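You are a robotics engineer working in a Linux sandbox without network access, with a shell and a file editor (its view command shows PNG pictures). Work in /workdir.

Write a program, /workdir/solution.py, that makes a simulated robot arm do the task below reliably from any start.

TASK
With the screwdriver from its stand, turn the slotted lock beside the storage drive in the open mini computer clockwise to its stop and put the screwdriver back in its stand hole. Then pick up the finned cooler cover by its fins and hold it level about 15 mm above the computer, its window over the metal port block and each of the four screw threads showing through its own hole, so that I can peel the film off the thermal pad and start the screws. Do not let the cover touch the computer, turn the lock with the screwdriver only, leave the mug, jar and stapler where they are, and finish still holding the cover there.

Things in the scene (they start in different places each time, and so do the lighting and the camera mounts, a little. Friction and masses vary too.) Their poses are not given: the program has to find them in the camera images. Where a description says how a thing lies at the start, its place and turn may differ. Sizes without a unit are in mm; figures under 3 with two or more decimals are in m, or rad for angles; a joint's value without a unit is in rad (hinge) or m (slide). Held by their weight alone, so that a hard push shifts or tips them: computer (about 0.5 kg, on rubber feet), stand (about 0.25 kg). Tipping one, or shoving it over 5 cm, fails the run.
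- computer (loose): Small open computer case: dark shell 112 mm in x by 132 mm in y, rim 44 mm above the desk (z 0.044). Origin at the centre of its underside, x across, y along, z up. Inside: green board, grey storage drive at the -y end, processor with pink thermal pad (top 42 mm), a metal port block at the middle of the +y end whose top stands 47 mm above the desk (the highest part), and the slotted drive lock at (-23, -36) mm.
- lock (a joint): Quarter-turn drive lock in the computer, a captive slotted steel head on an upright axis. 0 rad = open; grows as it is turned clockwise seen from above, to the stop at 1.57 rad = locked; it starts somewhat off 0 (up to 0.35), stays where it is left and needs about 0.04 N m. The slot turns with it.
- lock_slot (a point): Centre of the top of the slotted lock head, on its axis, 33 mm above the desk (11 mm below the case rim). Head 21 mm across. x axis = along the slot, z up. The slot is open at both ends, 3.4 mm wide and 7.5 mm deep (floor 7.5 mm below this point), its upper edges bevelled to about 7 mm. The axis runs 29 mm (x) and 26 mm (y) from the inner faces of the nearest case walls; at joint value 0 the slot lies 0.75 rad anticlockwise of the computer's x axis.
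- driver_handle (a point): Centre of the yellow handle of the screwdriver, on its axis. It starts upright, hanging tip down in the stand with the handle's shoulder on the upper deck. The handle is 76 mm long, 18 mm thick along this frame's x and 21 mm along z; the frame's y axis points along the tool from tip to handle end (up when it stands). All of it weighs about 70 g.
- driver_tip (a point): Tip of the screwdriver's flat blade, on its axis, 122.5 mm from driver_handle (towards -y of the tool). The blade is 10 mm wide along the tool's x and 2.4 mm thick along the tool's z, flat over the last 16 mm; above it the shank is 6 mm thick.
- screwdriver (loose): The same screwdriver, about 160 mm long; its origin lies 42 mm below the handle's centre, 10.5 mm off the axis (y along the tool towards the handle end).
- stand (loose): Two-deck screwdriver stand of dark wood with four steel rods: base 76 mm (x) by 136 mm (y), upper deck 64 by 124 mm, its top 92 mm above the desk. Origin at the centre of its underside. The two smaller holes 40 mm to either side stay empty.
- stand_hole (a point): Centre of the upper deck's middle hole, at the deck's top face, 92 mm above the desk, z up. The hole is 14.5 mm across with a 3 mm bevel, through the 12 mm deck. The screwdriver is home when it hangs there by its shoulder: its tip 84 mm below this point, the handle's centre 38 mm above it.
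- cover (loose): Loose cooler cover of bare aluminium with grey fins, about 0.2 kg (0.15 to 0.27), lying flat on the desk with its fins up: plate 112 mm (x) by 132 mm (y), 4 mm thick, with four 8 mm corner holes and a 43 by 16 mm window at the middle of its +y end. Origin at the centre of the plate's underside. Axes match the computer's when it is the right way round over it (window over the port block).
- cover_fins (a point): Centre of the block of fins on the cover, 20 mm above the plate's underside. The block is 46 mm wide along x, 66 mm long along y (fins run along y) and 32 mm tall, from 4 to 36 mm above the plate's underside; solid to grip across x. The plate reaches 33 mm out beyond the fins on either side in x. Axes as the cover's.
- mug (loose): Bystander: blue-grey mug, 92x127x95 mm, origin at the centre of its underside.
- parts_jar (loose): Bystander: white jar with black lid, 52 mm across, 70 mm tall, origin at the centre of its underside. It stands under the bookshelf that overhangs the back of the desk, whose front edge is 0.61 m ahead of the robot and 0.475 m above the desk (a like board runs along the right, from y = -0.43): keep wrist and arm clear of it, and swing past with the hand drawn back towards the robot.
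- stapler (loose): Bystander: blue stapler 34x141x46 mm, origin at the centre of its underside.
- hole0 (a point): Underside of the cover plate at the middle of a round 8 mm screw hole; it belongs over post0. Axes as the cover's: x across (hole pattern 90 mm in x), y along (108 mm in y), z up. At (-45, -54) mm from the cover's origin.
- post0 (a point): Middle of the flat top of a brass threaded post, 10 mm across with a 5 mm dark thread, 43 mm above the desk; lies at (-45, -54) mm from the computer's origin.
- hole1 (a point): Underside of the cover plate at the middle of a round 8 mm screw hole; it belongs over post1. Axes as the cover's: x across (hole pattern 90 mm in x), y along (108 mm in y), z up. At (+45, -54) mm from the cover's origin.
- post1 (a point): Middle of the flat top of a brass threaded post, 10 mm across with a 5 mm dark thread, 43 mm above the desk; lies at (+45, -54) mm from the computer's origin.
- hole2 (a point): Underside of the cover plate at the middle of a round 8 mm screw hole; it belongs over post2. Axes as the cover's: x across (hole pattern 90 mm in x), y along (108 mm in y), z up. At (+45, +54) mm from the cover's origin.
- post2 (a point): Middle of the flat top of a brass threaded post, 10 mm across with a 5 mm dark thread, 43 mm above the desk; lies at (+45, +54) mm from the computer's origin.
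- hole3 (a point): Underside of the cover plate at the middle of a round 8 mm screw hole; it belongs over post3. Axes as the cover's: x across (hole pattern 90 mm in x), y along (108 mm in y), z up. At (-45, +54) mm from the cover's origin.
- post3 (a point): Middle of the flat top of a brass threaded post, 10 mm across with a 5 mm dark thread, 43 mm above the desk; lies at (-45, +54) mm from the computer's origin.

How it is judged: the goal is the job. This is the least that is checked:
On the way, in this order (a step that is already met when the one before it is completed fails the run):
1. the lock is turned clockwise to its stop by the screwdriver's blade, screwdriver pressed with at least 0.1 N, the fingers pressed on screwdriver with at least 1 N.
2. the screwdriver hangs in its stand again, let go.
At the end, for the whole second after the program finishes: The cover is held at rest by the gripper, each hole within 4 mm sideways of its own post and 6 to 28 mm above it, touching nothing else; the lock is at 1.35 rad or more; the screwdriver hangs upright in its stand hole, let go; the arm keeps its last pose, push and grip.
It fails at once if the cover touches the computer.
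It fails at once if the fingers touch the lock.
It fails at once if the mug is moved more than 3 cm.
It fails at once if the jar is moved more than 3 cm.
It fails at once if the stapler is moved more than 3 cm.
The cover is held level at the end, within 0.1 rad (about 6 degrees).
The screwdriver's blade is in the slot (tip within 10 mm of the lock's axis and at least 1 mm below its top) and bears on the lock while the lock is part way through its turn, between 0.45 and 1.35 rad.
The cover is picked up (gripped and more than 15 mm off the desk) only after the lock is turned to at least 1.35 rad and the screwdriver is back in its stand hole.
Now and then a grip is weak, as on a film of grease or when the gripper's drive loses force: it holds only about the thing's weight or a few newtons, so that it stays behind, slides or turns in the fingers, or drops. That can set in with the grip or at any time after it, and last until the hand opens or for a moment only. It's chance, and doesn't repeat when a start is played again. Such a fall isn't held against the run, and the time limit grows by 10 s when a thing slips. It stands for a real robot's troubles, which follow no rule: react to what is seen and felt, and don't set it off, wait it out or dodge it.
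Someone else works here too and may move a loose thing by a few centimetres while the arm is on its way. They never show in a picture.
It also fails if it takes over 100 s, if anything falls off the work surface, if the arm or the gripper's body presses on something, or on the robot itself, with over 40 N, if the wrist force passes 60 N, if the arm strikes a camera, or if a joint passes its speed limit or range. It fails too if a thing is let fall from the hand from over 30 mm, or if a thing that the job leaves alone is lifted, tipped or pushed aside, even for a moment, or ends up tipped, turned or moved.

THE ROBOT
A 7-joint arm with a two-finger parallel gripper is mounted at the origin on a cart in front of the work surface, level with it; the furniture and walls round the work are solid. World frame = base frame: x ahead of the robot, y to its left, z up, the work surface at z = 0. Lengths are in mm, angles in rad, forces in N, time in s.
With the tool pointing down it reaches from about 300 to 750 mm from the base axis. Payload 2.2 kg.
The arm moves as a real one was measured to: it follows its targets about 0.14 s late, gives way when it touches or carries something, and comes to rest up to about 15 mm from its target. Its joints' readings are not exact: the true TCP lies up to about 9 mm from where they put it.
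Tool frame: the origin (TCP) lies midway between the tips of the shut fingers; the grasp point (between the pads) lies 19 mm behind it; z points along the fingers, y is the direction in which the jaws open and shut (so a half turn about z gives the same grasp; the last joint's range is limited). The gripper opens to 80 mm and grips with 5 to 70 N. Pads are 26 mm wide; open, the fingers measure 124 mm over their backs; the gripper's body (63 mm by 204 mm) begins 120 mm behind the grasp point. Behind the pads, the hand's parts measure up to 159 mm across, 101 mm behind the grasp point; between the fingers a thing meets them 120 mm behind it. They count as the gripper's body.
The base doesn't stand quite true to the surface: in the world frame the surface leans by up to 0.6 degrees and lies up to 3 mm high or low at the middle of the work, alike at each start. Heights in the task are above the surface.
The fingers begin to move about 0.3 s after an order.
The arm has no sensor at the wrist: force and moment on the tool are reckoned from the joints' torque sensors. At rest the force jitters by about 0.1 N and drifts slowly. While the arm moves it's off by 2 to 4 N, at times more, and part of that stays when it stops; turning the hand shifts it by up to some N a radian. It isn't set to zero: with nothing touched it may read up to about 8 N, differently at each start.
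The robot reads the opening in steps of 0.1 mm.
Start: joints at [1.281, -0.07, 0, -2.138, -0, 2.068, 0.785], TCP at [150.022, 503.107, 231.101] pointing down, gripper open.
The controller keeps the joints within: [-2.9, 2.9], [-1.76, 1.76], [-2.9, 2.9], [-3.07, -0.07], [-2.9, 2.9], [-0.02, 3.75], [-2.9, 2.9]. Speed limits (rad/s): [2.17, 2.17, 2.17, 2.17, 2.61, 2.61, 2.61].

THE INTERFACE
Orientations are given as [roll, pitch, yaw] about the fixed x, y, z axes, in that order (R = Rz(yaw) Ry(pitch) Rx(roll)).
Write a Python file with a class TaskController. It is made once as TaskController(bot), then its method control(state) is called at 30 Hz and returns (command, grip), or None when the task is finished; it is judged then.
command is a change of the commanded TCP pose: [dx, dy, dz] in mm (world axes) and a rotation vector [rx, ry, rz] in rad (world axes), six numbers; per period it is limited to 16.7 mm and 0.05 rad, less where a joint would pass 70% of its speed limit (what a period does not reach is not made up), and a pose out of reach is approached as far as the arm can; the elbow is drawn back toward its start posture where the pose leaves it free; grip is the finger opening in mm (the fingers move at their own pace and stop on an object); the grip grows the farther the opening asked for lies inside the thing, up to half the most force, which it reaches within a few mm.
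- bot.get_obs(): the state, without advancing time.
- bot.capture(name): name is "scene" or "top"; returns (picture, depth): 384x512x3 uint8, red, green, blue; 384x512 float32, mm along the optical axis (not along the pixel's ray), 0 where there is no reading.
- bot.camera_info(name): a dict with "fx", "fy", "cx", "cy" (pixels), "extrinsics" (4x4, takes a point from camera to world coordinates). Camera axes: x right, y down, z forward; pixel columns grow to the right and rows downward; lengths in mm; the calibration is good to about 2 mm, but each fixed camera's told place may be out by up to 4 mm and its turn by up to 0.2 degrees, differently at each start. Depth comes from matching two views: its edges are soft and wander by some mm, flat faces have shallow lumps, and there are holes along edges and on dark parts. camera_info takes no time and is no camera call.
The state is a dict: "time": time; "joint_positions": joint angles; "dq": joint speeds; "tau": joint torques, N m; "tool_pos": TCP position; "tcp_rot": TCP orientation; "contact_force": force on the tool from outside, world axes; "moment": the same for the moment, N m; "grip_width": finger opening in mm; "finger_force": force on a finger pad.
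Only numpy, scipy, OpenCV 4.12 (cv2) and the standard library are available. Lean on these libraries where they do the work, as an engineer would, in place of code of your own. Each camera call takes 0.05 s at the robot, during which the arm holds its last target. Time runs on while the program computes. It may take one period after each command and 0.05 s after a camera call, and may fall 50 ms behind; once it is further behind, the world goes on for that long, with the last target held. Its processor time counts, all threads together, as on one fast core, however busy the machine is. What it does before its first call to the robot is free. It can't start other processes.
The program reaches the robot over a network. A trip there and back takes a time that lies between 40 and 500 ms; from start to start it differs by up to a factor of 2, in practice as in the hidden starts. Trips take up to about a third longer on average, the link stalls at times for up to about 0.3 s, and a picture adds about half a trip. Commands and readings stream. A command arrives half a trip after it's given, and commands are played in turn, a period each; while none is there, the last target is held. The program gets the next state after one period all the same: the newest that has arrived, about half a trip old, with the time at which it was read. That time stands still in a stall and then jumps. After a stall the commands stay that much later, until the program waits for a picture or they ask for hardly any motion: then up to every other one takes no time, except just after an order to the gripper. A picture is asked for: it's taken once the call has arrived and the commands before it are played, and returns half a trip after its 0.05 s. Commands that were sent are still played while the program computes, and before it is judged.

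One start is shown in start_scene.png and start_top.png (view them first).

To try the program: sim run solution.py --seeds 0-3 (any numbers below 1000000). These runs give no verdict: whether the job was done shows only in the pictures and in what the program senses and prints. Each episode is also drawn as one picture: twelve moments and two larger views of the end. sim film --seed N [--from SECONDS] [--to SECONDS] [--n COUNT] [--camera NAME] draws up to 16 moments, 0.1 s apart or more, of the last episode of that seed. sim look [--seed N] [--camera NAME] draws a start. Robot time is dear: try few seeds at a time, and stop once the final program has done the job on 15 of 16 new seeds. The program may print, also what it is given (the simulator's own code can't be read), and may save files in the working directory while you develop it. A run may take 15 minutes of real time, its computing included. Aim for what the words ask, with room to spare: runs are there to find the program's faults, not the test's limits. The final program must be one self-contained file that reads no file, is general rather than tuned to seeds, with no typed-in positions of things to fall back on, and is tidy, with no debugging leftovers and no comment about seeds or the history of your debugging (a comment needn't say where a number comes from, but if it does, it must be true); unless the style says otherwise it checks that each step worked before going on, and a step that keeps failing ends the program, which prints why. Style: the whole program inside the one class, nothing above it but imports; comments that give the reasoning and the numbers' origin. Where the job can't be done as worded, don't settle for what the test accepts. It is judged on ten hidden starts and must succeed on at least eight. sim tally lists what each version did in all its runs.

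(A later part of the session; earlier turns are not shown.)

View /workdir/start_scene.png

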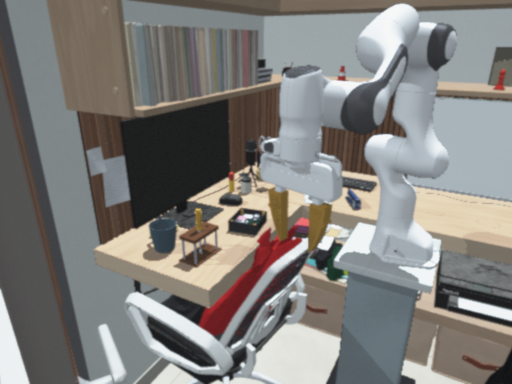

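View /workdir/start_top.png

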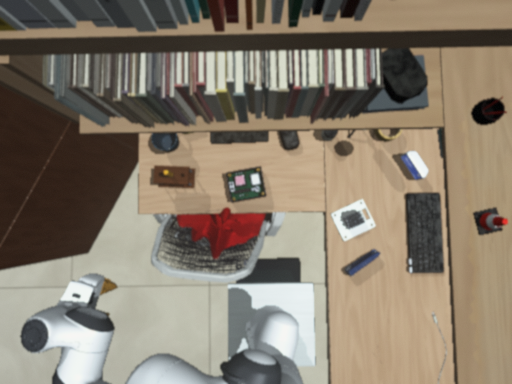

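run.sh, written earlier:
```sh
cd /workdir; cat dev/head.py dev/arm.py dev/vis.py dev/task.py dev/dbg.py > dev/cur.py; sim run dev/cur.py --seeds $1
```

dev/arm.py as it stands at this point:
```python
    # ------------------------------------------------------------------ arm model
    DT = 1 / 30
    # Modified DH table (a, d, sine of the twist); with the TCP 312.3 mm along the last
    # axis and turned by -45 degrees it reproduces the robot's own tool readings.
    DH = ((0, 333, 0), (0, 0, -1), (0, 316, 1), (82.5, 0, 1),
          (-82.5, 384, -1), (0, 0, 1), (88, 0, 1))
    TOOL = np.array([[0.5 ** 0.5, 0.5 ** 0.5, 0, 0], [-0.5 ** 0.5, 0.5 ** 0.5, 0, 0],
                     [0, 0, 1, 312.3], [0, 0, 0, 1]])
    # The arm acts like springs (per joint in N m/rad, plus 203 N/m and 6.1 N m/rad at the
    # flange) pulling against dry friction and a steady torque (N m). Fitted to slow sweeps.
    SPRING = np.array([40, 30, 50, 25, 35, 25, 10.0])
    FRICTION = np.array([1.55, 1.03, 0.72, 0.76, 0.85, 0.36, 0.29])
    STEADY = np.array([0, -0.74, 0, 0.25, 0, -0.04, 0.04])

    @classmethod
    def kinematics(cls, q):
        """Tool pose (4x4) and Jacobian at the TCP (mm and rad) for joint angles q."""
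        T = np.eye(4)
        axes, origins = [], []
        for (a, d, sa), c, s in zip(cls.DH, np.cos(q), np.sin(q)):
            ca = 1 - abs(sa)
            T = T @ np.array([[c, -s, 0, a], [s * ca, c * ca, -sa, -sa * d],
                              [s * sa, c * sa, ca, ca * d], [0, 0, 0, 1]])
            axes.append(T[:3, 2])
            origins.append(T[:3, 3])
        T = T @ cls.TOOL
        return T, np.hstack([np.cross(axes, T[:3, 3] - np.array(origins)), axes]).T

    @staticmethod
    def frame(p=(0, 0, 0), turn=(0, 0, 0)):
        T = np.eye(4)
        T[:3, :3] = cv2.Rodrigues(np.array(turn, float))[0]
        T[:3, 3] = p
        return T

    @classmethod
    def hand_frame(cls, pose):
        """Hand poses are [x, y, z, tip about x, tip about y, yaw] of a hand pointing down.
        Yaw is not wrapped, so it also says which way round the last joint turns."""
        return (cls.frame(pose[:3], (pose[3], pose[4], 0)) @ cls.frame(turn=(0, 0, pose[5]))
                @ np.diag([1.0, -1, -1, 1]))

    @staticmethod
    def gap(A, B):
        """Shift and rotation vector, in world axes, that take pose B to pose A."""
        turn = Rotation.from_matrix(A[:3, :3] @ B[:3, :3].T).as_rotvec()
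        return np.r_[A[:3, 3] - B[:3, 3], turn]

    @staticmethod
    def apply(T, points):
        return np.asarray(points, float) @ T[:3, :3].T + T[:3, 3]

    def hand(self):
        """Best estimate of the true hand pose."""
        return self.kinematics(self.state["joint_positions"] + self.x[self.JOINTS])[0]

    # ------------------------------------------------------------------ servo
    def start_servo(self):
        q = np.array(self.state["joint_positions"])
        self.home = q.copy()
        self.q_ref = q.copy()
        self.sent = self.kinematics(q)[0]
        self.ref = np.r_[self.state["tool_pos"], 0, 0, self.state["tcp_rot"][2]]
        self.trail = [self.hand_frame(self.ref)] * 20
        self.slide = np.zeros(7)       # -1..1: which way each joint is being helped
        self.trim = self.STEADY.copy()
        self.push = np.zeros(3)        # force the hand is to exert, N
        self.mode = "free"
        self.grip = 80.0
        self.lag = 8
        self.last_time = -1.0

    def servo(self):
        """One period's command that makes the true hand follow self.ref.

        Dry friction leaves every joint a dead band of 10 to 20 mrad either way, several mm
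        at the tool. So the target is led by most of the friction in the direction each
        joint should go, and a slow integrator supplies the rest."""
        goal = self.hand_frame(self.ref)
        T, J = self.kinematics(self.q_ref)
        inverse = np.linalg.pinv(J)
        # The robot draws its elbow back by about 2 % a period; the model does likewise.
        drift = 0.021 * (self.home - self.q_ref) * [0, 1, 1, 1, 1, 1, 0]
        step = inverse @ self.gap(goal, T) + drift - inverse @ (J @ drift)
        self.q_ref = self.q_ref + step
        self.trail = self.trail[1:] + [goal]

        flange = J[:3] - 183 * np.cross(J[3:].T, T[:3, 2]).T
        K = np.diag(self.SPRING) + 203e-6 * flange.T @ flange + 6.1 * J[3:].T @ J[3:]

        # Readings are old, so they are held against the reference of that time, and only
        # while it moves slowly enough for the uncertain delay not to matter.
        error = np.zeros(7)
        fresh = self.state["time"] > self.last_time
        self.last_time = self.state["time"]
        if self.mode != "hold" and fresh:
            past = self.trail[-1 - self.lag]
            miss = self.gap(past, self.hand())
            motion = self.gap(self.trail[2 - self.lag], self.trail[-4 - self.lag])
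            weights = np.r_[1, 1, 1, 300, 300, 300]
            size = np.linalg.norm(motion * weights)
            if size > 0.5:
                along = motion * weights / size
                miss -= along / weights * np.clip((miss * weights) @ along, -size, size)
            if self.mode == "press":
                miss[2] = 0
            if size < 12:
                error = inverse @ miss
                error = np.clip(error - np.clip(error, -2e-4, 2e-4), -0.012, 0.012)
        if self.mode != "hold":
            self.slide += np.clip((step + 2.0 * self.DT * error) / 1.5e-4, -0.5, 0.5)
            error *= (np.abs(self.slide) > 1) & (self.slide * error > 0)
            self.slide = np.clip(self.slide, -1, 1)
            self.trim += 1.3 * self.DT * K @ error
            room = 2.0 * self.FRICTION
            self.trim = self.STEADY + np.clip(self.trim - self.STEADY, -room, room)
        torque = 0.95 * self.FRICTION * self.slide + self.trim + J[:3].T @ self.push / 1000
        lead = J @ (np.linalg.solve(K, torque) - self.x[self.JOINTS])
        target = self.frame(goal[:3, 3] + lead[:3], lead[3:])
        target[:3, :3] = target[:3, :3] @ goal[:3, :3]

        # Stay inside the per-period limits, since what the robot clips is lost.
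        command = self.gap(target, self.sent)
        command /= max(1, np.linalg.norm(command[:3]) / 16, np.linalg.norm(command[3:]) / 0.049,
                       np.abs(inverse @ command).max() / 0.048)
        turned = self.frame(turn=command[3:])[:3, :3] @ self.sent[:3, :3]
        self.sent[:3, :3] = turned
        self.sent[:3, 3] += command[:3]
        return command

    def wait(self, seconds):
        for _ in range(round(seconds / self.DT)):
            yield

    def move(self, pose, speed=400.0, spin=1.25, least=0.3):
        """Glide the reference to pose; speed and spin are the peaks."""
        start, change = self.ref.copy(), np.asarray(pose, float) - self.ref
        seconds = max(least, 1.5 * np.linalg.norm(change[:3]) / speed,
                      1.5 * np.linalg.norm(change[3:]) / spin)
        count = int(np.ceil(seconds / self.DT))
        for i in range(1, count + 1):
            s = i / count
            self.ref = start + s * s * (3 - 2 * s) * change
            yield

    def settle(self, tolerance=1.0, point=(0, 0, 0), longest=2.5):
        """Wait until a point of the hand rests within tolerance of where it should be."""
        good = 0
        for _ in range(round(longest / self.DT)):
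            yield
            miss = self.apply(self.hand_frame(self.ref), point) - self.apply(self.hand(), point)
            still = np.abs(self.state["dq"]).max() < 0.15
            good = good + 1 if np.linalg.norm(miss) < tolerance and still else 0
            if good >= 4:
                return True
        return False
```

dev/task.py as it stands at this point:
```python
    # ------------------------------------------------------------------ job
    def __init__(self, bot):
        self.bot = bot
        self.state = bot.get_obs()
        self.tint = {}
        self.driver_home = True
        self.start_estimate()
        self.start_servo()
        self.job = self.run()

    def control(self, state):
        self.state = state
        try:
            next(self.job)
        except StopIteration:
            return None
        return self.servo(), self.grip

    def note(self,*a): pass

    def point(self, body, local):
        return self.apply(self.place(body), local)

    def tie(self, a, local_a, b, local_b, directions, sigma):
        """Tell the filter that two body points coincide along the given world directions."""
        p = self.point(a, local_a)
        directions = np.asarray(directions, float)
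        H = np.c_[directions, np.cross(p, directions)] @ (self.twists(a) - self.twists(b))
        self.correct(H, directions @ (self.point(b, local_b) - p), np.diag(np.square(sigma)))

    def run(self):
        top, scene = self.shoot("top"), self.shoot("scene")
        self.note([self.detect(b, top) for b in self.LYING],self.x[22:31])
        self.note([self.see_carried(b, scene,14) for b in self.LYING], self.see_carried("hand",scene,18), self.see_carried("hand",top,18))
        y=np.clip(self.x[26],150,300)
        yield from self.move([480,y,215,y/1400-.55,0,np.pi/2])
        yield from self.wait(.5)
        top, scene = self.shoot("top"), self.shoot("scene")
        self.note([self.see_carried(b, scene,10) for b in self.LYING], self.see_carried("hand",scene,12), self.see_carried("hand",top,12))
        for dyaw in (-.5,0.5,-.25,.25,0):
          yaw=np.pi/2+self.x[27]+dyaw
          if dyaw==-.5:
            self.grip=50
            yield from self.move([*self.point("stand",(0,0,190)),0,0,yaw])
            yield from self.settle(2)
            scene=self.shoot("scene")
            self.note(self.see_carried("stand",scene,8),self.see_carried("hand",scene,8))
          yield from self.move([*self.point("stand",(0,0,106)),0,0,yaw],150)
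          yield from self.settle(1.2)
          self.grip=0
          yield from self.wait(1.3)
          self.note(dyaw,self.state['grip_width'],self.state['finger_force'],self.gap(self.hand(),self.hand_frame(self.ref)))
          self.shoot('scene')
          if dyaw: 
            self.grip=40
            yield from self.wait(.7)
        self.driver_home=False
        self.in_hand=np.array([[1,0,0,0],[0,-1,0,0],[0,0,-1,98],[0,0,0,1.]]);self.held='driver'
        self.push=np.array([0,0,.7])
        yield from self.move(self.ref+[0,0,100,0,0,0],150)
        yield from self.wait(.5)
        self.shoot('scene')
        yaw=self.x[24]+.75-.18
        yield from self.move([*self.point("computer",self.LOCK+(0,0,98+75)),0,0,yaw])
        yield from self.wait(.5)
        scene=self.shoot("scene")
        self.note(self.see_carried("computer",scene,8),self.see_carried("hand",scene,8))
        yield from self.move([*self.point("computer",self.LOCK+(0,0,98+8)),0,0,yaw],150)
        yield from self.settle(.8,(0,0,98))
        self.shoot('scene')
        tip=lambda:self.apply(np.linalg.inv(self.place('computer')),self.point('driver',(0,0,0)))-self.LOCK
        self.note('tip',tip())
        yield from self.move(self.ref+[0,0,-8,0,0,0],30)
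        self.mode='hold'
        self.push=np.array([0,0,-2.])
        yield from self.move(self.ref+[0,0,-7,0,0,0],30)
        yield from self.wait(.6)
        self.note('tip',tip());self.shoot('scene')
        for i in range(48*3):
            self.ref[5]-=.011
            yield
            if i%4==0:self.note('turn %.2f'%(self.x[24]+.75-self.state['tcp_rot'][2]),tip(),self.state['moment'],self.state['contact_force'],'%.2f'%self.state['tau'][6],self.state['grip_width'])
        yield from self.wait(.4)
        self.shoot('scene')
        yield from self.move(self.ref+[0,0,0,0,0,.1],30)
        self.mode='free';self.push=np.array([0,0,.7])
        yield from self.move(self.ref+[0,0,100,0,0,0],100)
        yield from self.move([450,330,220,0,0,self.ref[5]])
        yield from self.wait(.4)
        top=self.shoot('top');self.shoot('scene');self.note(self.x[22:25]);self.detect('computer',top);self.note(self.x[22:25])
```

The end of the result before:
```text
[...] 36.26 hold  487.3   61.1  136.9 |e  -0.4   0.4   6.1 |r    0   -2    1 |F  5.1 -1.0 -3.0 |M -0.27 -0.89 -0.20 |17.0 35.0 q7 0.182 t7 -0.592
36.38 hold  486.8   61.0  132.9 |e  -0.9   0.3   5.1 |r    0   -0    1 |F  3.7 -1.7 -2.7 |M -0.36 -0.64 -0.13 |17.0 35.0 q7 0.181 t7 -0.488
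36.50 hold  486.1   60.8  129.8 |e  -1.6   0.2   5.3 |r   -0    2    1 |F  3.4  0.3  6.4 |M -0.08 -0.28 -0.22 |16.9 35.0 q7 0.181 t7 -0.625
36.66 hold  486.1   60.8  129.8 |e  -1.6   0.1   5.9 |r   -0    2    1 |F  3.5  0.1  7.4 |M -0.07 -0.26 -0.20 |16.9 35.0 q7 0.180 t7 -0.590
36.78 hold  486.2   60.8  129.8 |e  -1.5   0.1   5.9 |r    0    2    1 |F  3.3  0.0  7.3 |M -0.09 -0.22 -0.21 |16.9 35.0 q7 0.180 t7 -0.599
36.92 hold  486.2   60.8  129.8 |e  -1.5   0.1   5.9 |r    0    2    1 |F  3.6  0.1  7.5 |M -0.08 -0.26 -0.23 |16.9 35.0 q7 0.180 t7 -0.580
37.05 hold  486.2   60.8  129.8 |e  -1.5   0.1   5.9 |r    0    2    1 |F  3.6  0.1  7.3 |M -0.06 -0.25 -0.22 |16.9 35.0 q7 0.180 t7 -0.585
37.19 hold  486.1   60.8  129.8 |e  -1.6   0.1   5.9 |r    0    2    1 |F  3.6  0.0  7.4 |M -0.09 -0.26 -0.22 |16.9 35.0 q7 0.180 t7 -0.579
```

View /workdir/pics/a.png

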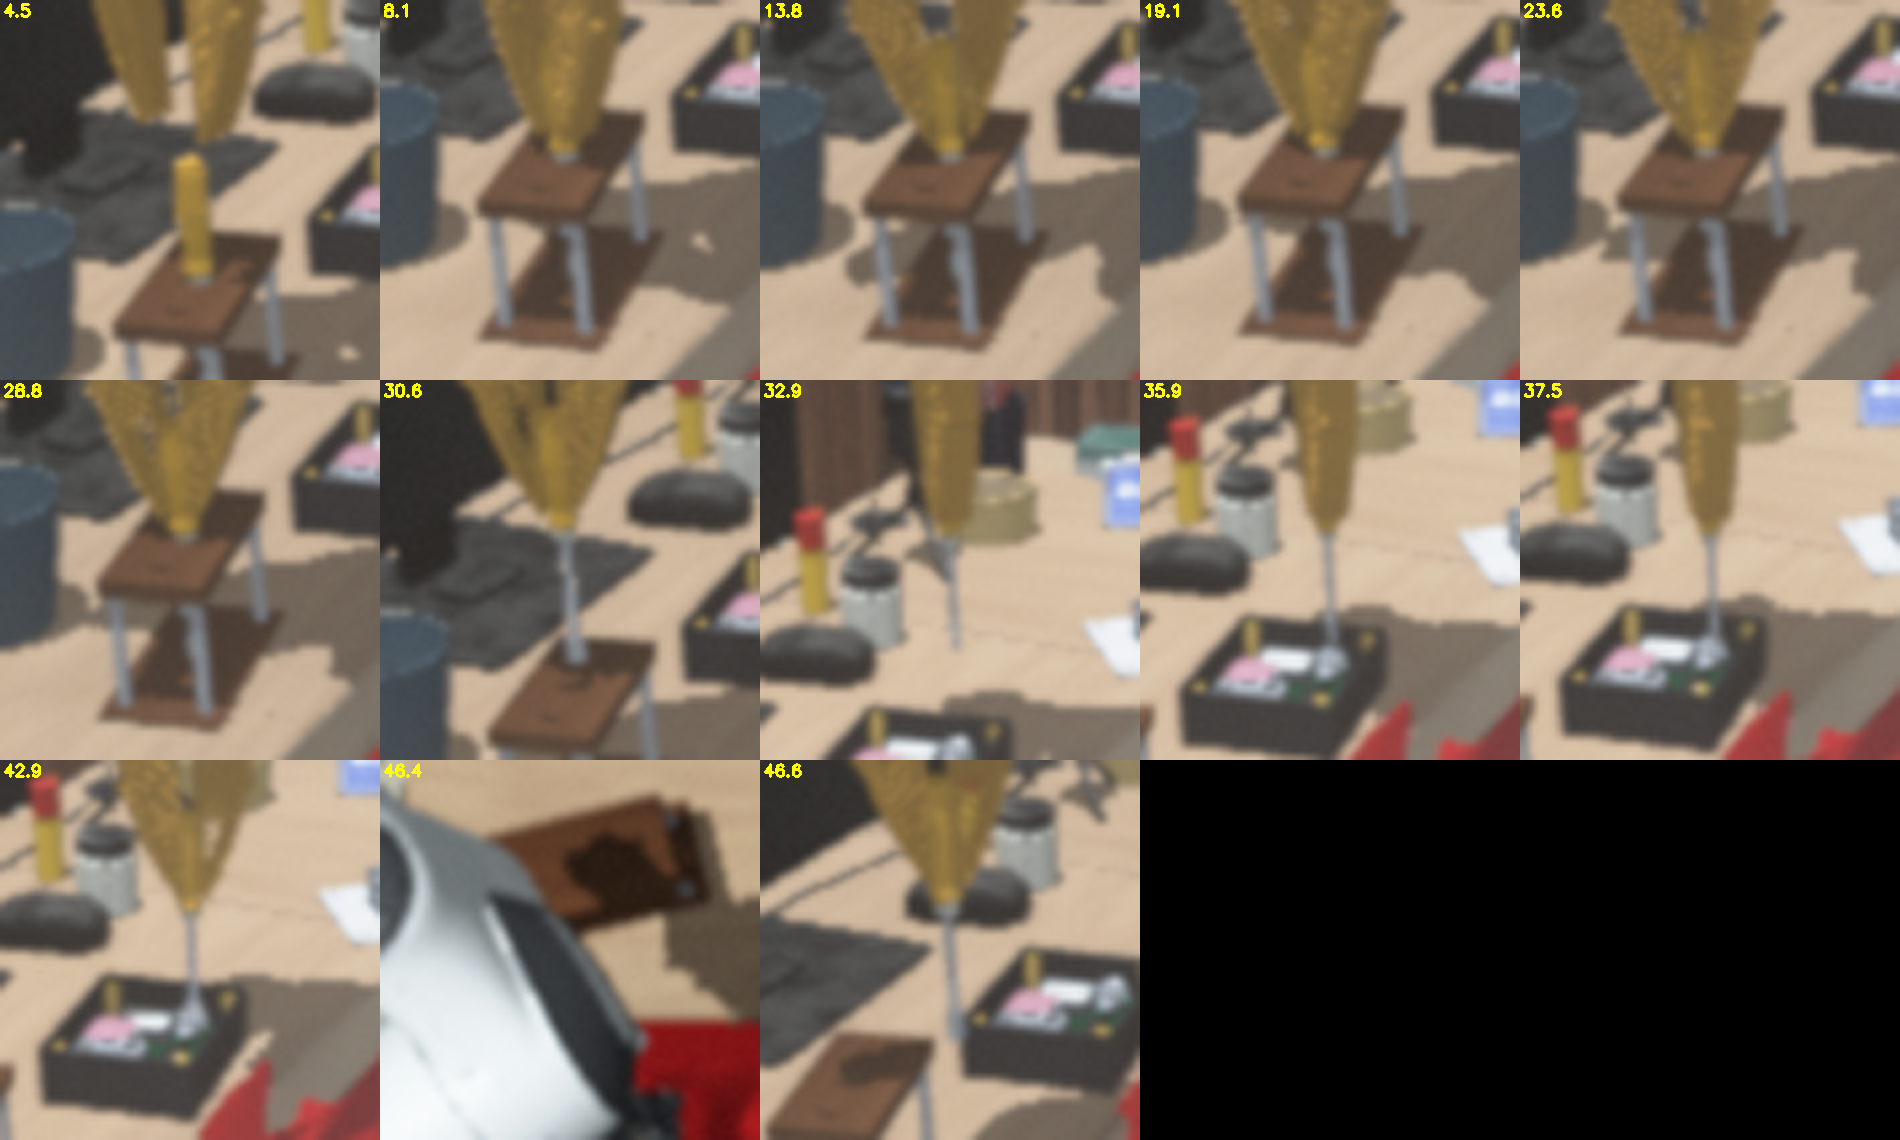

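```bash
cd /workdir; python3 - <<'E'
s=open('dev/arm.py').read()
def rep(a,b):
    global s
    assert a in s,a
    s=s.replace(a,b)
rep("plus 203 N/m and 6.1 N m/rad","plus 385 N/m and 11.6 N m/rad")
rep("np.array([40, 30, 50, 25, 35, 25, 10.0])","np.array([76, 57, 95, 47, 66, 47, 19.0])")
rep("np.array([1.55, 1.03, 0.72, 0.76, 0.85, 0.36, 0.29])","np.array([2.9, 1.75, 1.35, 1.3, 1.6, 0.66, 0.55])")
rep("[0, -0.74, 0, 0.25, 0, -0.04, 0.04]","[0, -1.2, 0, 0.48, 0, -0.07, 0.07]")
rep("203e-6","385e-6");rep("6.1 * J","11.6 * J")
rep("1.5 * np.linalg.norm(change[:3]) / speed","1.75 * np.linalg.norm(change[:3]) / speed")
rep("1.5 * np.linalg.norm(change[3:]) / spin","1.75 * np.linalg.norm(change[3:]) / spin")
rep("""            s = i / count
            self.ref = start + s * s * (3 - 2 * s) * change""","""            # A brisk start and a gentle end: the arm overshoots a hard stop by several mm.
            s = i / count
            self.ref = start + s * s * (6 - 8 * s + 3 * s * s) * change""")
rep("spin=1.25","spin=1.35")
open('dev/arm.py','w').write(s)
s=open('dev/task.py').read()
rep("(-.5,0.5,-.25,.25,0)","(0,)");rep("if dyaw==-.5:","if 1:")
rep("""        yaw=self.x[24]+.75-.18
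""","""        d=self.point("stand",(0,0,0))-self.place('scene')[:3,3];view=np.arctan2(d[1],d[0])
        for a in (-.6,-.3,0,.3,.6):
            yield from self.move([*self.ref[:2],240,0,0,view+np.pi/2-a]);yield from self.wait(.4);self.shoot('scene')
        yaw=self.x[24]+.75-.18+np.pi/2
""")
rep("self.x[24]+.75-self.state","self.x[24]+.75+np.pi/2-self.state")
rep("range(48*3)","range(52*3)")
rep("[0,0,-7,0,0,0]","[0,0,-6,0,0,0]")
rep("[0,0,-2.]","[0,0,-1.]")
rep("[450,330,220,0,0,self.ref[5]]","[450,0 if self.x[23]>200 else 330,250,0,0,self.ref[5]]")
rep("[0,0,100,0,0,0],100)","[0,0,170,0,0,0],200)")
open('dev/task.py','w').write(s)
E
bash dev/run.sh 0-3 | grep -v 'turn 0.[5-9]'
```

```text
seed 0: ran (35.0 s, 0.38 s of it while the program computed)
  peaks (forces smoothed over 0.04 s; joint_speed as a share of its limit): {'wrist_N': 6.45, 'joint_speed': 0.57}
  printed:
      0.4 [ True  True  True] [ 509.03   98.63    0.16  515.86  348.33    0.26  447.25 -253.16    2.26]
      0.4 [1. 1. 1.] 0.89 0.647
      3.2 [1.   0.98 1.  ] 0.949 0.795
      4.8 1.0 0.967
      7.8 0 16.16 34.996 [ 0.36  0.15  0.4   0.   -0.    0.  ]
     19.2 0.981 0.704
     21.9 tip [0.08 0.82 8.04]
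     23.4 tip [-1.91  0.81 -0.85]
     23.8 turn 0.18 [-1.91  0.8  -0.84] [-0.29  1.36 -0.09] [-7.77 -1.41  2.13] -0.47 16.16
     23.9 turn 0.18 [-1.91  0.87 -0.84] [-0.31  1.37 -0.09] [-7.84 -1.31  1.93] -0.09 16.16
     24.0 turn 0.19 [-1.9   0.87 -0.84] [-0.21  1.09 -0.07] [-6.57 -1.2   0.92] 0.37 16.16
     24.1 turn 0.19 [-1.87  0.81 -0.84] [-0.28  1.13 -0.04] [-7.17 -1.79 -0.39] 0.39 16.16
     24.1 turn 0.19 [-1.87  0.81 -0.84] [-0.28  1.13 -0.04] [-7.17 -1.79 -0.39] 0.39 16.16
     24.4 turn 0.25 [-1.78  0.77 -0.95] [-0.53  1.21  0.02] [-6.79 -2.67  2.78] 0.44 16.16
     24.5 turn 0.27 [-1.75  0.71 -0.95] [-0.15  1.45 -0.1 ] [-8.64 -0.68  1.27] 0.33 16.16
     24.7 turn 0.32 [-1.68  0.72 -1.04] [ 0.03  1.53 -0.15] [-8.87  0.7   2.07] 0.22 16.16
     24.8 turn 0.36 [-1.63  0.69 -1.08] [ 0.01  1.22 -0.12] [-7.3   0.57  1.61] 0.22 16.16
     25.0 turn 0.41 [-1.57  0.6  -1.14] [-0.22  0.99 -0.03] [-6.05 -0.73  1.11] 0.32 16.16
     25.1 turn 0.45 [-1.5   0.52 -1.16] [-0.01  1.   -0.08] [-6.32  0.45  0.47] 0.27 16.16
     26.8 turn 1.02 [-0.24  0.51 -1.02] [-0.03  0.22 -0.03] [-0.82  0.6   4.33] 0.34 16.16
     26.9 turn 1.05 [ 0.04  0.55 -0.96] [-0.    0.3  -0.01] [-1.61  0.7   3.38] 0.40 16.16
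     26.9 turn 1.05 [ 0.04  0.55 -0.96] [-0.    0.3  -0.01] [-1.61  0.7   3.38] 0.40 16.16
     27.2 turn 1.15 [ 0.63  0.59 -0.83] [ 0.32 -0.   -0.11] [-0.01  2.49  3.55] 0.28 16.16
     27.4 turn 1.20 [ 0.82  0.59 -0.79] [-0.11 -0.14 -0.04] [0.69 0.12 3.01] 0.35 16.16
     27.5 turn 1.25 [ 0.98  0.59 -0.75] [ 0.29 -0.08 -0.1 ] [0.65 2.28 4.33] 0.25 16.16
     27.6 turn 1.29 [ 1.11  0.58 -0.72] [ 0.16 -0.   -0.07] [-0.13  1.68  2.93] 0.29 16.16
     27.7 turn 1.32 [ 1.21  0.58 -0.7 ] [-0.05 -0.19 -0.05] [0.97 0.5  2.75] 0.34 16.16
     27.9 turn 1.37 [ 1.32  0.57 -0.68] [ 0.33 -0.1  -0.11] [0.62 2.56 3.94] 0.29 16.16
     28.0 turn 1.42 [ 1.42  0.57 -0.66] [ 0.01 -0.36 -0.1 ] [2.18 0.6  3.97] 0.29 16.16
     28.1 turn 1.46 [ 1.49  0.56 -0.64] [ 0.09 -0.47 -0.14] [2.72 1.28 2.92] 0.19 16.16
     28.3 turn 1.50 [ 1.55  0.57 -0.63] [-0.08 -0.35 -0.07] [ 2.07 -0.02  3.85] 0.28 16.16
     28.4 turn 1.55 [ 1.6   0.57 -0.62] [-0.05 -0.68 -0.16] [3.84 0.43 3.44] 0.26 16.16
     28.4 turn 1.55 [ 1.6   0.57 -0.62] [-0.05 -0.68 -0.16] [3.84 0.43 3.44] 0.26 16.16
     28.7 turn 1.64 [ 1.69  0.56 -0.6 ] [ 0.15 -0.92 -0.26] [5.14 1.61 2.8 ] 0.13 16.16
     28.8 turn 1.68 [ 1.72  0.56 -0.59] [ 0.07 -0.56 -0.15] [3.04 1.15 2.42] 0.24 16.16
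     33.5 [505.35  99.04   0.16]
     33.5 [505.3   98.91   0.16]
    LOG r31063
seed 1: ran (36.49 s, 0.21 s of it while the program computed)
  peaks (forces smoothed over 0.04 s; joint_speed as a share of its limit): {'wrist_N': 5.75, 'joint_speed': 0.56}
  printed:
      0.3 [ True  True  True] [ 532.51 -289.38   -0.1   503.3   -30.6    -0.08  510.39  300.9     2.17]
      0.3 [0.   0.97 1.  ] 0.927 0.688
      3.5 [0.97 0.85 1.  ] 0.755 0.692
      5.5 0.86 0.811
      8.2 0 16.261 34.991 [0.36 0.14 0.3  0.   0.   0.  ]
     19.1 0.935 0.595
     22.0 tip [-0.58 -0.33  8.01]
     23.4 tip [-1.85 -0.02  2.3 ]
     23.7 turn 0.19 [-1.84 -0.04  2.3 ] [ 0.38  0.35 -0.26] [1.35 4.27 7.02] 0.12 16.16
     23.8 turn 0.19 [-1.84 -0.05  2.3 ] [ 0.37  0.32 -0.25] [1.58 3.96 6.8 ] 0.21 16.16
     23.9 turn 0.21 [-1.82 -0.05  2.3 ] [ 0.22  0.26 -0.28] [2.2  3.83 4.62] 0.11 16.16
     24.1 turn 0.25 [-1.6  -0.17  2.32] [ 0.13  0.17 -0.15] [1.21 1.34 3.46] 0.20 16.16
     24.2 turn 0.29 [-1.39 -0.29  2.33] [ 0.27  0.14 -0.2 ] [1.69 2.99 4.54] 0.17 16.16
     24.3 turn 0.34 [-1.19 -0.38  2.33] [ 0.27  0.14 -0.13] [1.1  2.24 5.04] 0.24 16.16
     24.5 turn 0.37 [-1.03 -0.47  2.33] [ 0.19  0.14 -0.11] [0.82 1.75 4.25] 0.26 16.16
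     24.6 turn 0.42 [-0.84 -0.57  2.34] [ 0.21  0.07 -0.25] [2.76 1.75 4.56] 0.10 16.16
     24.7 turn 0.47 [-0.66 -0.67  2.33] [ 0.21  0.11 -0.1 ] [0.98 1.24 4.91] 0.31 16.16
     26.5 turn 1.04 [-0.16 -3.06  2.13] [ 0.1   0.01 -0.08] [-0.3  -1.52  3.8 ] 0.36 16.16
     26.6 turn 1.08 [-0.18 -3.24  2.12] [ 0.18 -0.04 -0.05] [ 0.12 -0.69  4.48] 0.27 16.16
     26.7 turn 1.12 [-0.2  -3.4   2.11] [ 0.13 -0.02 -0.09] [-0.25 -1.61  4.44] 0.26 16.16
     26.8 turn 1.14 [-0.22 -3.49  2.11] [ 0.14 -0.06 -0.12] [-0.41 -2.33  5.23] 0.23 16.16
     27.0 turn 1.20 [-0.24 -3.68  2.09] [0.02 0.14 0.  ] [-1.4  -0.94  2.55] 0.40 16.16
     27.1 turn 1.23 [-0.27 -3.81  2.09] [ 0.06  0.02 -0.17] [-0.79 -3.27  3.53] 0.22 16.16
     27.3 turn 1.26 [-0.3  -3.94  2.09] [ 0.02  0.14 -0.05] [-0.93 -1.14  2.34] 0.32 16.16
     27.4 turn 1.31 [-0.32 -4.08  2.08] [0.11 0.08 0.06] [-1.97 -0.25  3.6 ] 0.41 16.16
     27.5 turn 1.35 [-0.34 -4.2   2.08] [ 0.07  0.09 -0.01] [-3.04 -1.86  4.01] 0.39 16.16
     27.7 turn 1.39 [-0.38 -4.34  2.08] [ 0.11 -0.02 -0.12] [-1.64 -2.51  5.14] 0.24 16.16
     27.8 turn 1.43 [-0.41 -4.46  2.07] [ 0.18 -0.07  0.02] [-2.1  -0.73  5.78] 0.34 16.16
     27.9 turn 1.48 [-0.45 -4.6   2.06] [0.07 0.15 0.06] [-2.96 -0.58  3.32] 0.41 16.16
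     28.1 turn 1.53 [-0.5  -4.75  2.06] [ 0.05  0.06 -0.15] [-1.91 -2.64  4.25] 0.23 16.16
     28.2 turn 1.57 [-0.54 -4.86  2.06] [ 0.02  0.21 -0.06] [-1.69 -1.42  2.38] 0.27 16.16
     28.3 turn 1.61 [-0.58 -4.97  2.05] [ 0.01  0.13 -0.16] [-2.13 -2.8   3.51] 0.22 16.16
     28.5 turn 1.66 [-0.63 -5.1   2.05] [ 0.05  0.03 -0.17] [-3.32 -3.02  5.19] 0.21 16.16
     28.6 turn 1.70 [-0.68 -5.21  2.05] [ 0.04  0.16 -0.08] [-3.04 -1.78  3.72] 0.37 16.16
     28.7 turn 1.75 [-0.74 -5.33  2.05] [ 0.02  0.27 -0.11] [-3.63 -1.86  2.63] 0.24 16.16
     35.1 [ 534.47 -291.1    -0.1 ]
     35.1 [ 534.58 -291.13   -0.1 ]
    LOG r96831
seed 2: ran (36.88 s, 0.28 s of it while the program computed)
  peaks (forces smoothed over 0.04 s; joint_speed as a share of its limit): {'wrist_N': 2.27, 'joint_speed': 0.57}; upsets: ['computer was moved 19 mm at 19.5 s']
  printed:
      0.4 [ True  True  True] [ 546.12 -224.74   -0.04  501.32  329.34   -0.02  484.12   73.15   -3.13]
      0.4 [1.   1.   0.74] 0.89 0.733
      3.1 [1.   0.98 0.78] 0.881 0.564
      4.6 0.964 0.797
      8.1 0 17.978 4.043 [ 0.2  -0.13 -0.38  0.   -0.   -0.  ]
     18.9 0.956 0.643
     22.5 tip [-0.27  0.07  8.12]
     23.9 tip [-2.76  1.27 -9.55]
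     24.2 turn 0.19 [-2.75  1.28 -9.59] [-0.12 -0.04  0.1 ] [-0.29  1.32 -1.28] 0.47 16.16
     24.4 turn 0.19 [-2.76  1.25 -9.6 ] [-0.09 -0.01  0.04] [-0.09  0.66 -1.11] 0.43 16.16
     24.5 turn 0.21 [-2.77  1.24 -9.6 ] [-0.14  0.06  0.1 ] [-0.08  1.19 -2.25] 0.47 16.16
     24.6 turn 0.25 [-2.76  1.23 -9.59] [-0.05 -0.01 -0.02] [ 0.88  0.07 -0.98] 0.39 16.16
     24.7 turn 0.29 [-2.77  1.23 -9.6 ] [-0.1   0.01  0.05] [-0.78  0.51 -1.93] 0.41 16.16
     24.9 turn 0.33 [-2.77  1.23 -9.6 ] [-0.04 -0.02 -0.01] [ 0.6   0.07 -0.62] 0.35 16.16
     25.0 turn 0.37 [-2.76  1.23 -9.59] [-0.11  0.14  0.03] [ 0.01  0.44 -3.05] 0.43 16.16
     25.1 turn 0.39 [-2.76  1.22 -9.59] [-0.14  0.2   0.08] [ 0.08  1.09 -3.84] 0.46 16.16
     25.3 turn 0.45 [-2.76  1.22 -9.6 ] [-0.13  0.26  0.07] [ 0.21  1.11 -4.4 ] 0.43 16.16
     25.4 turn 0.49 [-2.75  1.23 -9.59] [-0.12  0.06  0.12] [-0.51  1.47 -2.18] 0.49 16.16
     27.0 turn 1.00 [-2.76  1.22 -9.6 ] [ 0.1   0.16 -0.1 ] [-0.14 -1.34 -3.12] 0.26 16.16
     27.1 turn 1.05 [-2.76  1.22 -9.59] [ 0.1   0.16 -0.1 ] [-0.08 -1.42 -2.92] 0.30 16.16
     27.3 turn 1.09 [-2.75  1.22 -9.59] [ 0.07  0.03 -0.15] [-1.34 -1.44 -1.8 ] 0.23 16.16
     27.4 turn 1.13 [-2.75  1.23 -9.59] [ 0.09  0.01 -0.19] [-0.42 -2.6  -0.89] 0.20 16.16
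     27.5 turn 1.18 [-2.75  1.22 -9.59] [ 0.09  0.07 -0.12] [-0.07 -1.63 -1.69] 0.23 16.16
     27.7 turn 1.22 [-2.76  1.22 -9.6 ] [0.02 0.12 0.06] [ 0.89  0.45 -1.89] 0.42 16.16
     27.8 turn 1.27 [-2.75  1.23 -9.59] [ 0.09  0.11 -0.06] [-0.07 -0.85 -2.06] 0.35 16.16
     27.9 turn 1.31 [-2.75  1.22 -9.6 ] [ 0.1   0.11 -0.04] [-0.24 -0.51 -2.4 ] 0.33 16.16
     28.1 turn 1.35 [-2.76  1.22 -9.6 ] [0.1  0.16 0.04] [ 0.74 -0.11 -2.67] 0.40 16.16
     28.2 turn 1.40 [-2.75  1.23 -9.6 ] [ 0.08  0.02 -0.13] [-1.1  -1.29 -1.39] 0.26 16.16
     28.4 turn 1.44 [-2.76  1.23 -9.6 ] [ 0.11  0.07 -0.08] [-0.33 -1.15 -1.66] 0.29 16.16
     28.5 turn 1.48 [-2.75  1.22 -9.59] [0.18 0.18 0.  ] [ 1.25 -1.16 -2.82] 0.35 16.16
     28.6 turn 1.52 [-2.76  1.22 -9.6 ] [ 0.17  0.09 -0.1 ] [-0.52 -1.32 -2.55] 0.27 16.16
     28.7 turn 1.57 [-2.76  1.22 -9.6 ] [ 0.2   0.12 -0.07] [ 0.52 -1.95 -2.35] 0.32 16.16
     28.9 turn 1.62 [-2.76  1.22 -9.6 ] [ 0.12  0.11 -0.01] [ 0.43 -0.89 -1.72] 0.36 16.16
     29.0 turn 1.66 [-2.75  1.22 -9.6 ] [ 0.2   0.06 -0.15] [-0.96 -1.75 -2.3 ] 0.25 16.16
     29.1 turn 1.71 [-2.76  1.21 -9.59] [ 0.18  0.02 -0.16] [-0.74 -2.94 -1.29] 0.21 16.16
     29.3 turn 1.75 [-2.77  1.19 -9.6 ] [ 0.28 -0.   -0.26] [-2.6  -2.11 -3.21] 0.10 16.16
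     35.5 [ 543.35 -222.62   -0.03]
     35.5 [ 560.09 -230.98   -0.05]
    LOG r47895
seed 3: ran (37.61 s, 0.17 s of it while the program computed)
  peaks (forces smoothed over 0.04 s; joint_speed as a share of its limit): {'wrist_N': 3.87, 'joint_speed': 0.62}; upsets: ['computer was moved 25 mm at 1.6 s']
  printed:
      0.4 [ True  True  True] [ 510.85  324.      0.04  523.9   -33.84    0.01  526.97 -290.24    0.41]
      0.4 [1.   0.97 1.  ] 0.827 0.867
      3.8 [0.11 1.   1.  ] 0.694 0.897
      5.7 1.0 1.0
      9.0 0 16.16 34.996 [ 0.61 -0.37 -0.06 -0.   -0.   -0.  ]
     20.9 0.077 0.544
     24.5 tip [-0.75  1.43  8.05]
     25.9 tip [-4.28  1.1  -8.58]
     26.3 turn 0.18 [-4.28  1.1  -8.58] [0.22 0.01 0.03] [-0.97  0.6  -0.18] -0.36 16.16
     26.4 turn 0.18 [-4.28  1.11 -8.58] [0.22 0.   0.03] [-0.98  0.58 -0.21] -0.31 16.16
     26.5 turn 0.18 [-4.32  1.17 -8.58] [ 0.18 -0.06  0.01] [-0.62  1.28 -0.98] 0.40 16.16
     26.6 turn 0.21 [-4.19  0.96 -8.6 ] [ 0.3  -0.03  0.  ] [-0.34  1.21 -0.24] 0.43 16.16
     26.8 turn 0.25 [-4.11  0.86 -8.61] [0.12 0.01 0.07] [-1.47 -0.2  -0.8 ] 0.45 16.16
     26.9 turn 0.28 [-4.05  0.76 -8.62] [ 0.16 -0.07  0.01] [-0.08 -0.21  0.85] 0.41 16.16
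     27.1 turn 0.33 [-3.96  0.58 -8.64] [ 0.18 -0.06  0.  ] [-0.3   0.94  0.17] 0.37 16.16
     27.2 turn 0.37 [-3.93  0.51 -8.64] [ 0.07 -0.09 -0.01] [ 0.16 -0.46 -0.86] 0.39 16.16
     27.3 turn 0.42 [-3.94  0.52 -8.65] [0.09 0.03 0.07] [-1.64 -0.19 -0.66] 0.39 16.16
     27.5 turn 0.46 [-3.94  0.52 -8.65] [ 0.18 -0.02  0.03] [-0.92  1.69 -1.44] 0.46 16.16
     29.2 turn 1.03 [-3.96  0.6  -8.64] [ 0.28 -0.07 -0.  ] [ 0.72  2.53 -1.25] 0.39 16.16
     29.3 turn 1.06 [-3.97  0.61 -8.64] [0.19 0.   0.02] [-0.68  0.31  0.16] 0.36 16.16
     29.4 turn 1.11 [-3.97  0.62 -8.63] [ 0.27 -0.19 -0.07] [1.92 0.85 1.24] 0.33 16.16
     29.6 turn 1.17 [-3.97  0.65 -8.63] [ 0.27 -0.15 -0.04] [1.59 1.27 0.26] 0.38 16.16
     29.7 turn 1.20 [-3.94  0.72 -8.61] [ 0.3  -0.19 -0.05] [1.92 0.77 1.19] 0.29 16.16
     29.9 turn 1.25 [-3.87  0.92 -8.57] [ 0.31 -0.06  0.03] [0.08 1.26 0.45] 0.42 16.16
     29.9 turn 1.28 [-3.84  1.03 -8.55] [ 0.25 -0.16 -0.06] [1.68 0.12 0.29] 0.33 16.16
     30.1 turn 1.34 [-3.8   1.18 -8.53] [ 0.22 -0.13 -0.06] [ 0.9  -0.76  0.91] 0.31 16.16
     30.3 turn 1.39 [-3.77  1.32 -8.51] [ 0.24 -0.15 -0.06] [ 1.75 -0.07 -0.84] 0.28 16.16
     30.4 turn 1.42 [-3.74  1.42 -8.49] [ 0.24 -0.19 -0.1 ] [ 2.6   0.09 -1.43] 0.29 16.16
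     30.5 turn 1.47 [-3.7   1.55 -8.46] [ 0.26  0.01 -0.02] [-0.07  0.31 -1.74] 0.37 16.16
     30.7 turn 1.52 [-3.67  1.67 -8.44] [ 0.31 -0.11 -0.04] [ 1.05  0.3  -0.7 ] 0.35 16.16
     30.8 turn 1.56 [-3.65  1.76 -8.42] [ 0.38 -0.1  -0.01] [ 0.79  0.89 -0.05] 0.39 16.16
     30.9 turn 1.60 [-3.63  1.86 -8.41] [ 0.34 -0.13 -0.04] [0.58 0.12 0.95] 0.37 16.16
     31.1 turn 1.65 [-3.6   1.99 -8.39] [ 0.31 -0.15 -0.07] [ 2.14 -0.01 -1.02] 0.31 16.16
     31.2 turn 1.69 [-3.6   2.09 -8.38] [ 0.33 -0.24 -0.09] [ 2.62 -0.23  0.1 ] 0.24 16.16
     31.3 turn 1.74 [-3.55  2.18 -8.35] [ 0.32 -0.17 -0.08] [ 2.01 -0.43 -0.32] 0.29 16.16
     36.2 [511.32 329.53   0.05]
     36.2 [498.62 350.16   0.04]
    LOG r66492
seed 0 drawn, picture: /workdir/pics/film_23_0.png
seed 1 drawn, picture: /workdir/pics/film_23_1.png
seed 2 drawn, picture: /workdir/pics/film_23_2.png
seed 3 drawn, picture: /workdir/pics/film_23_3.png
4 run
```

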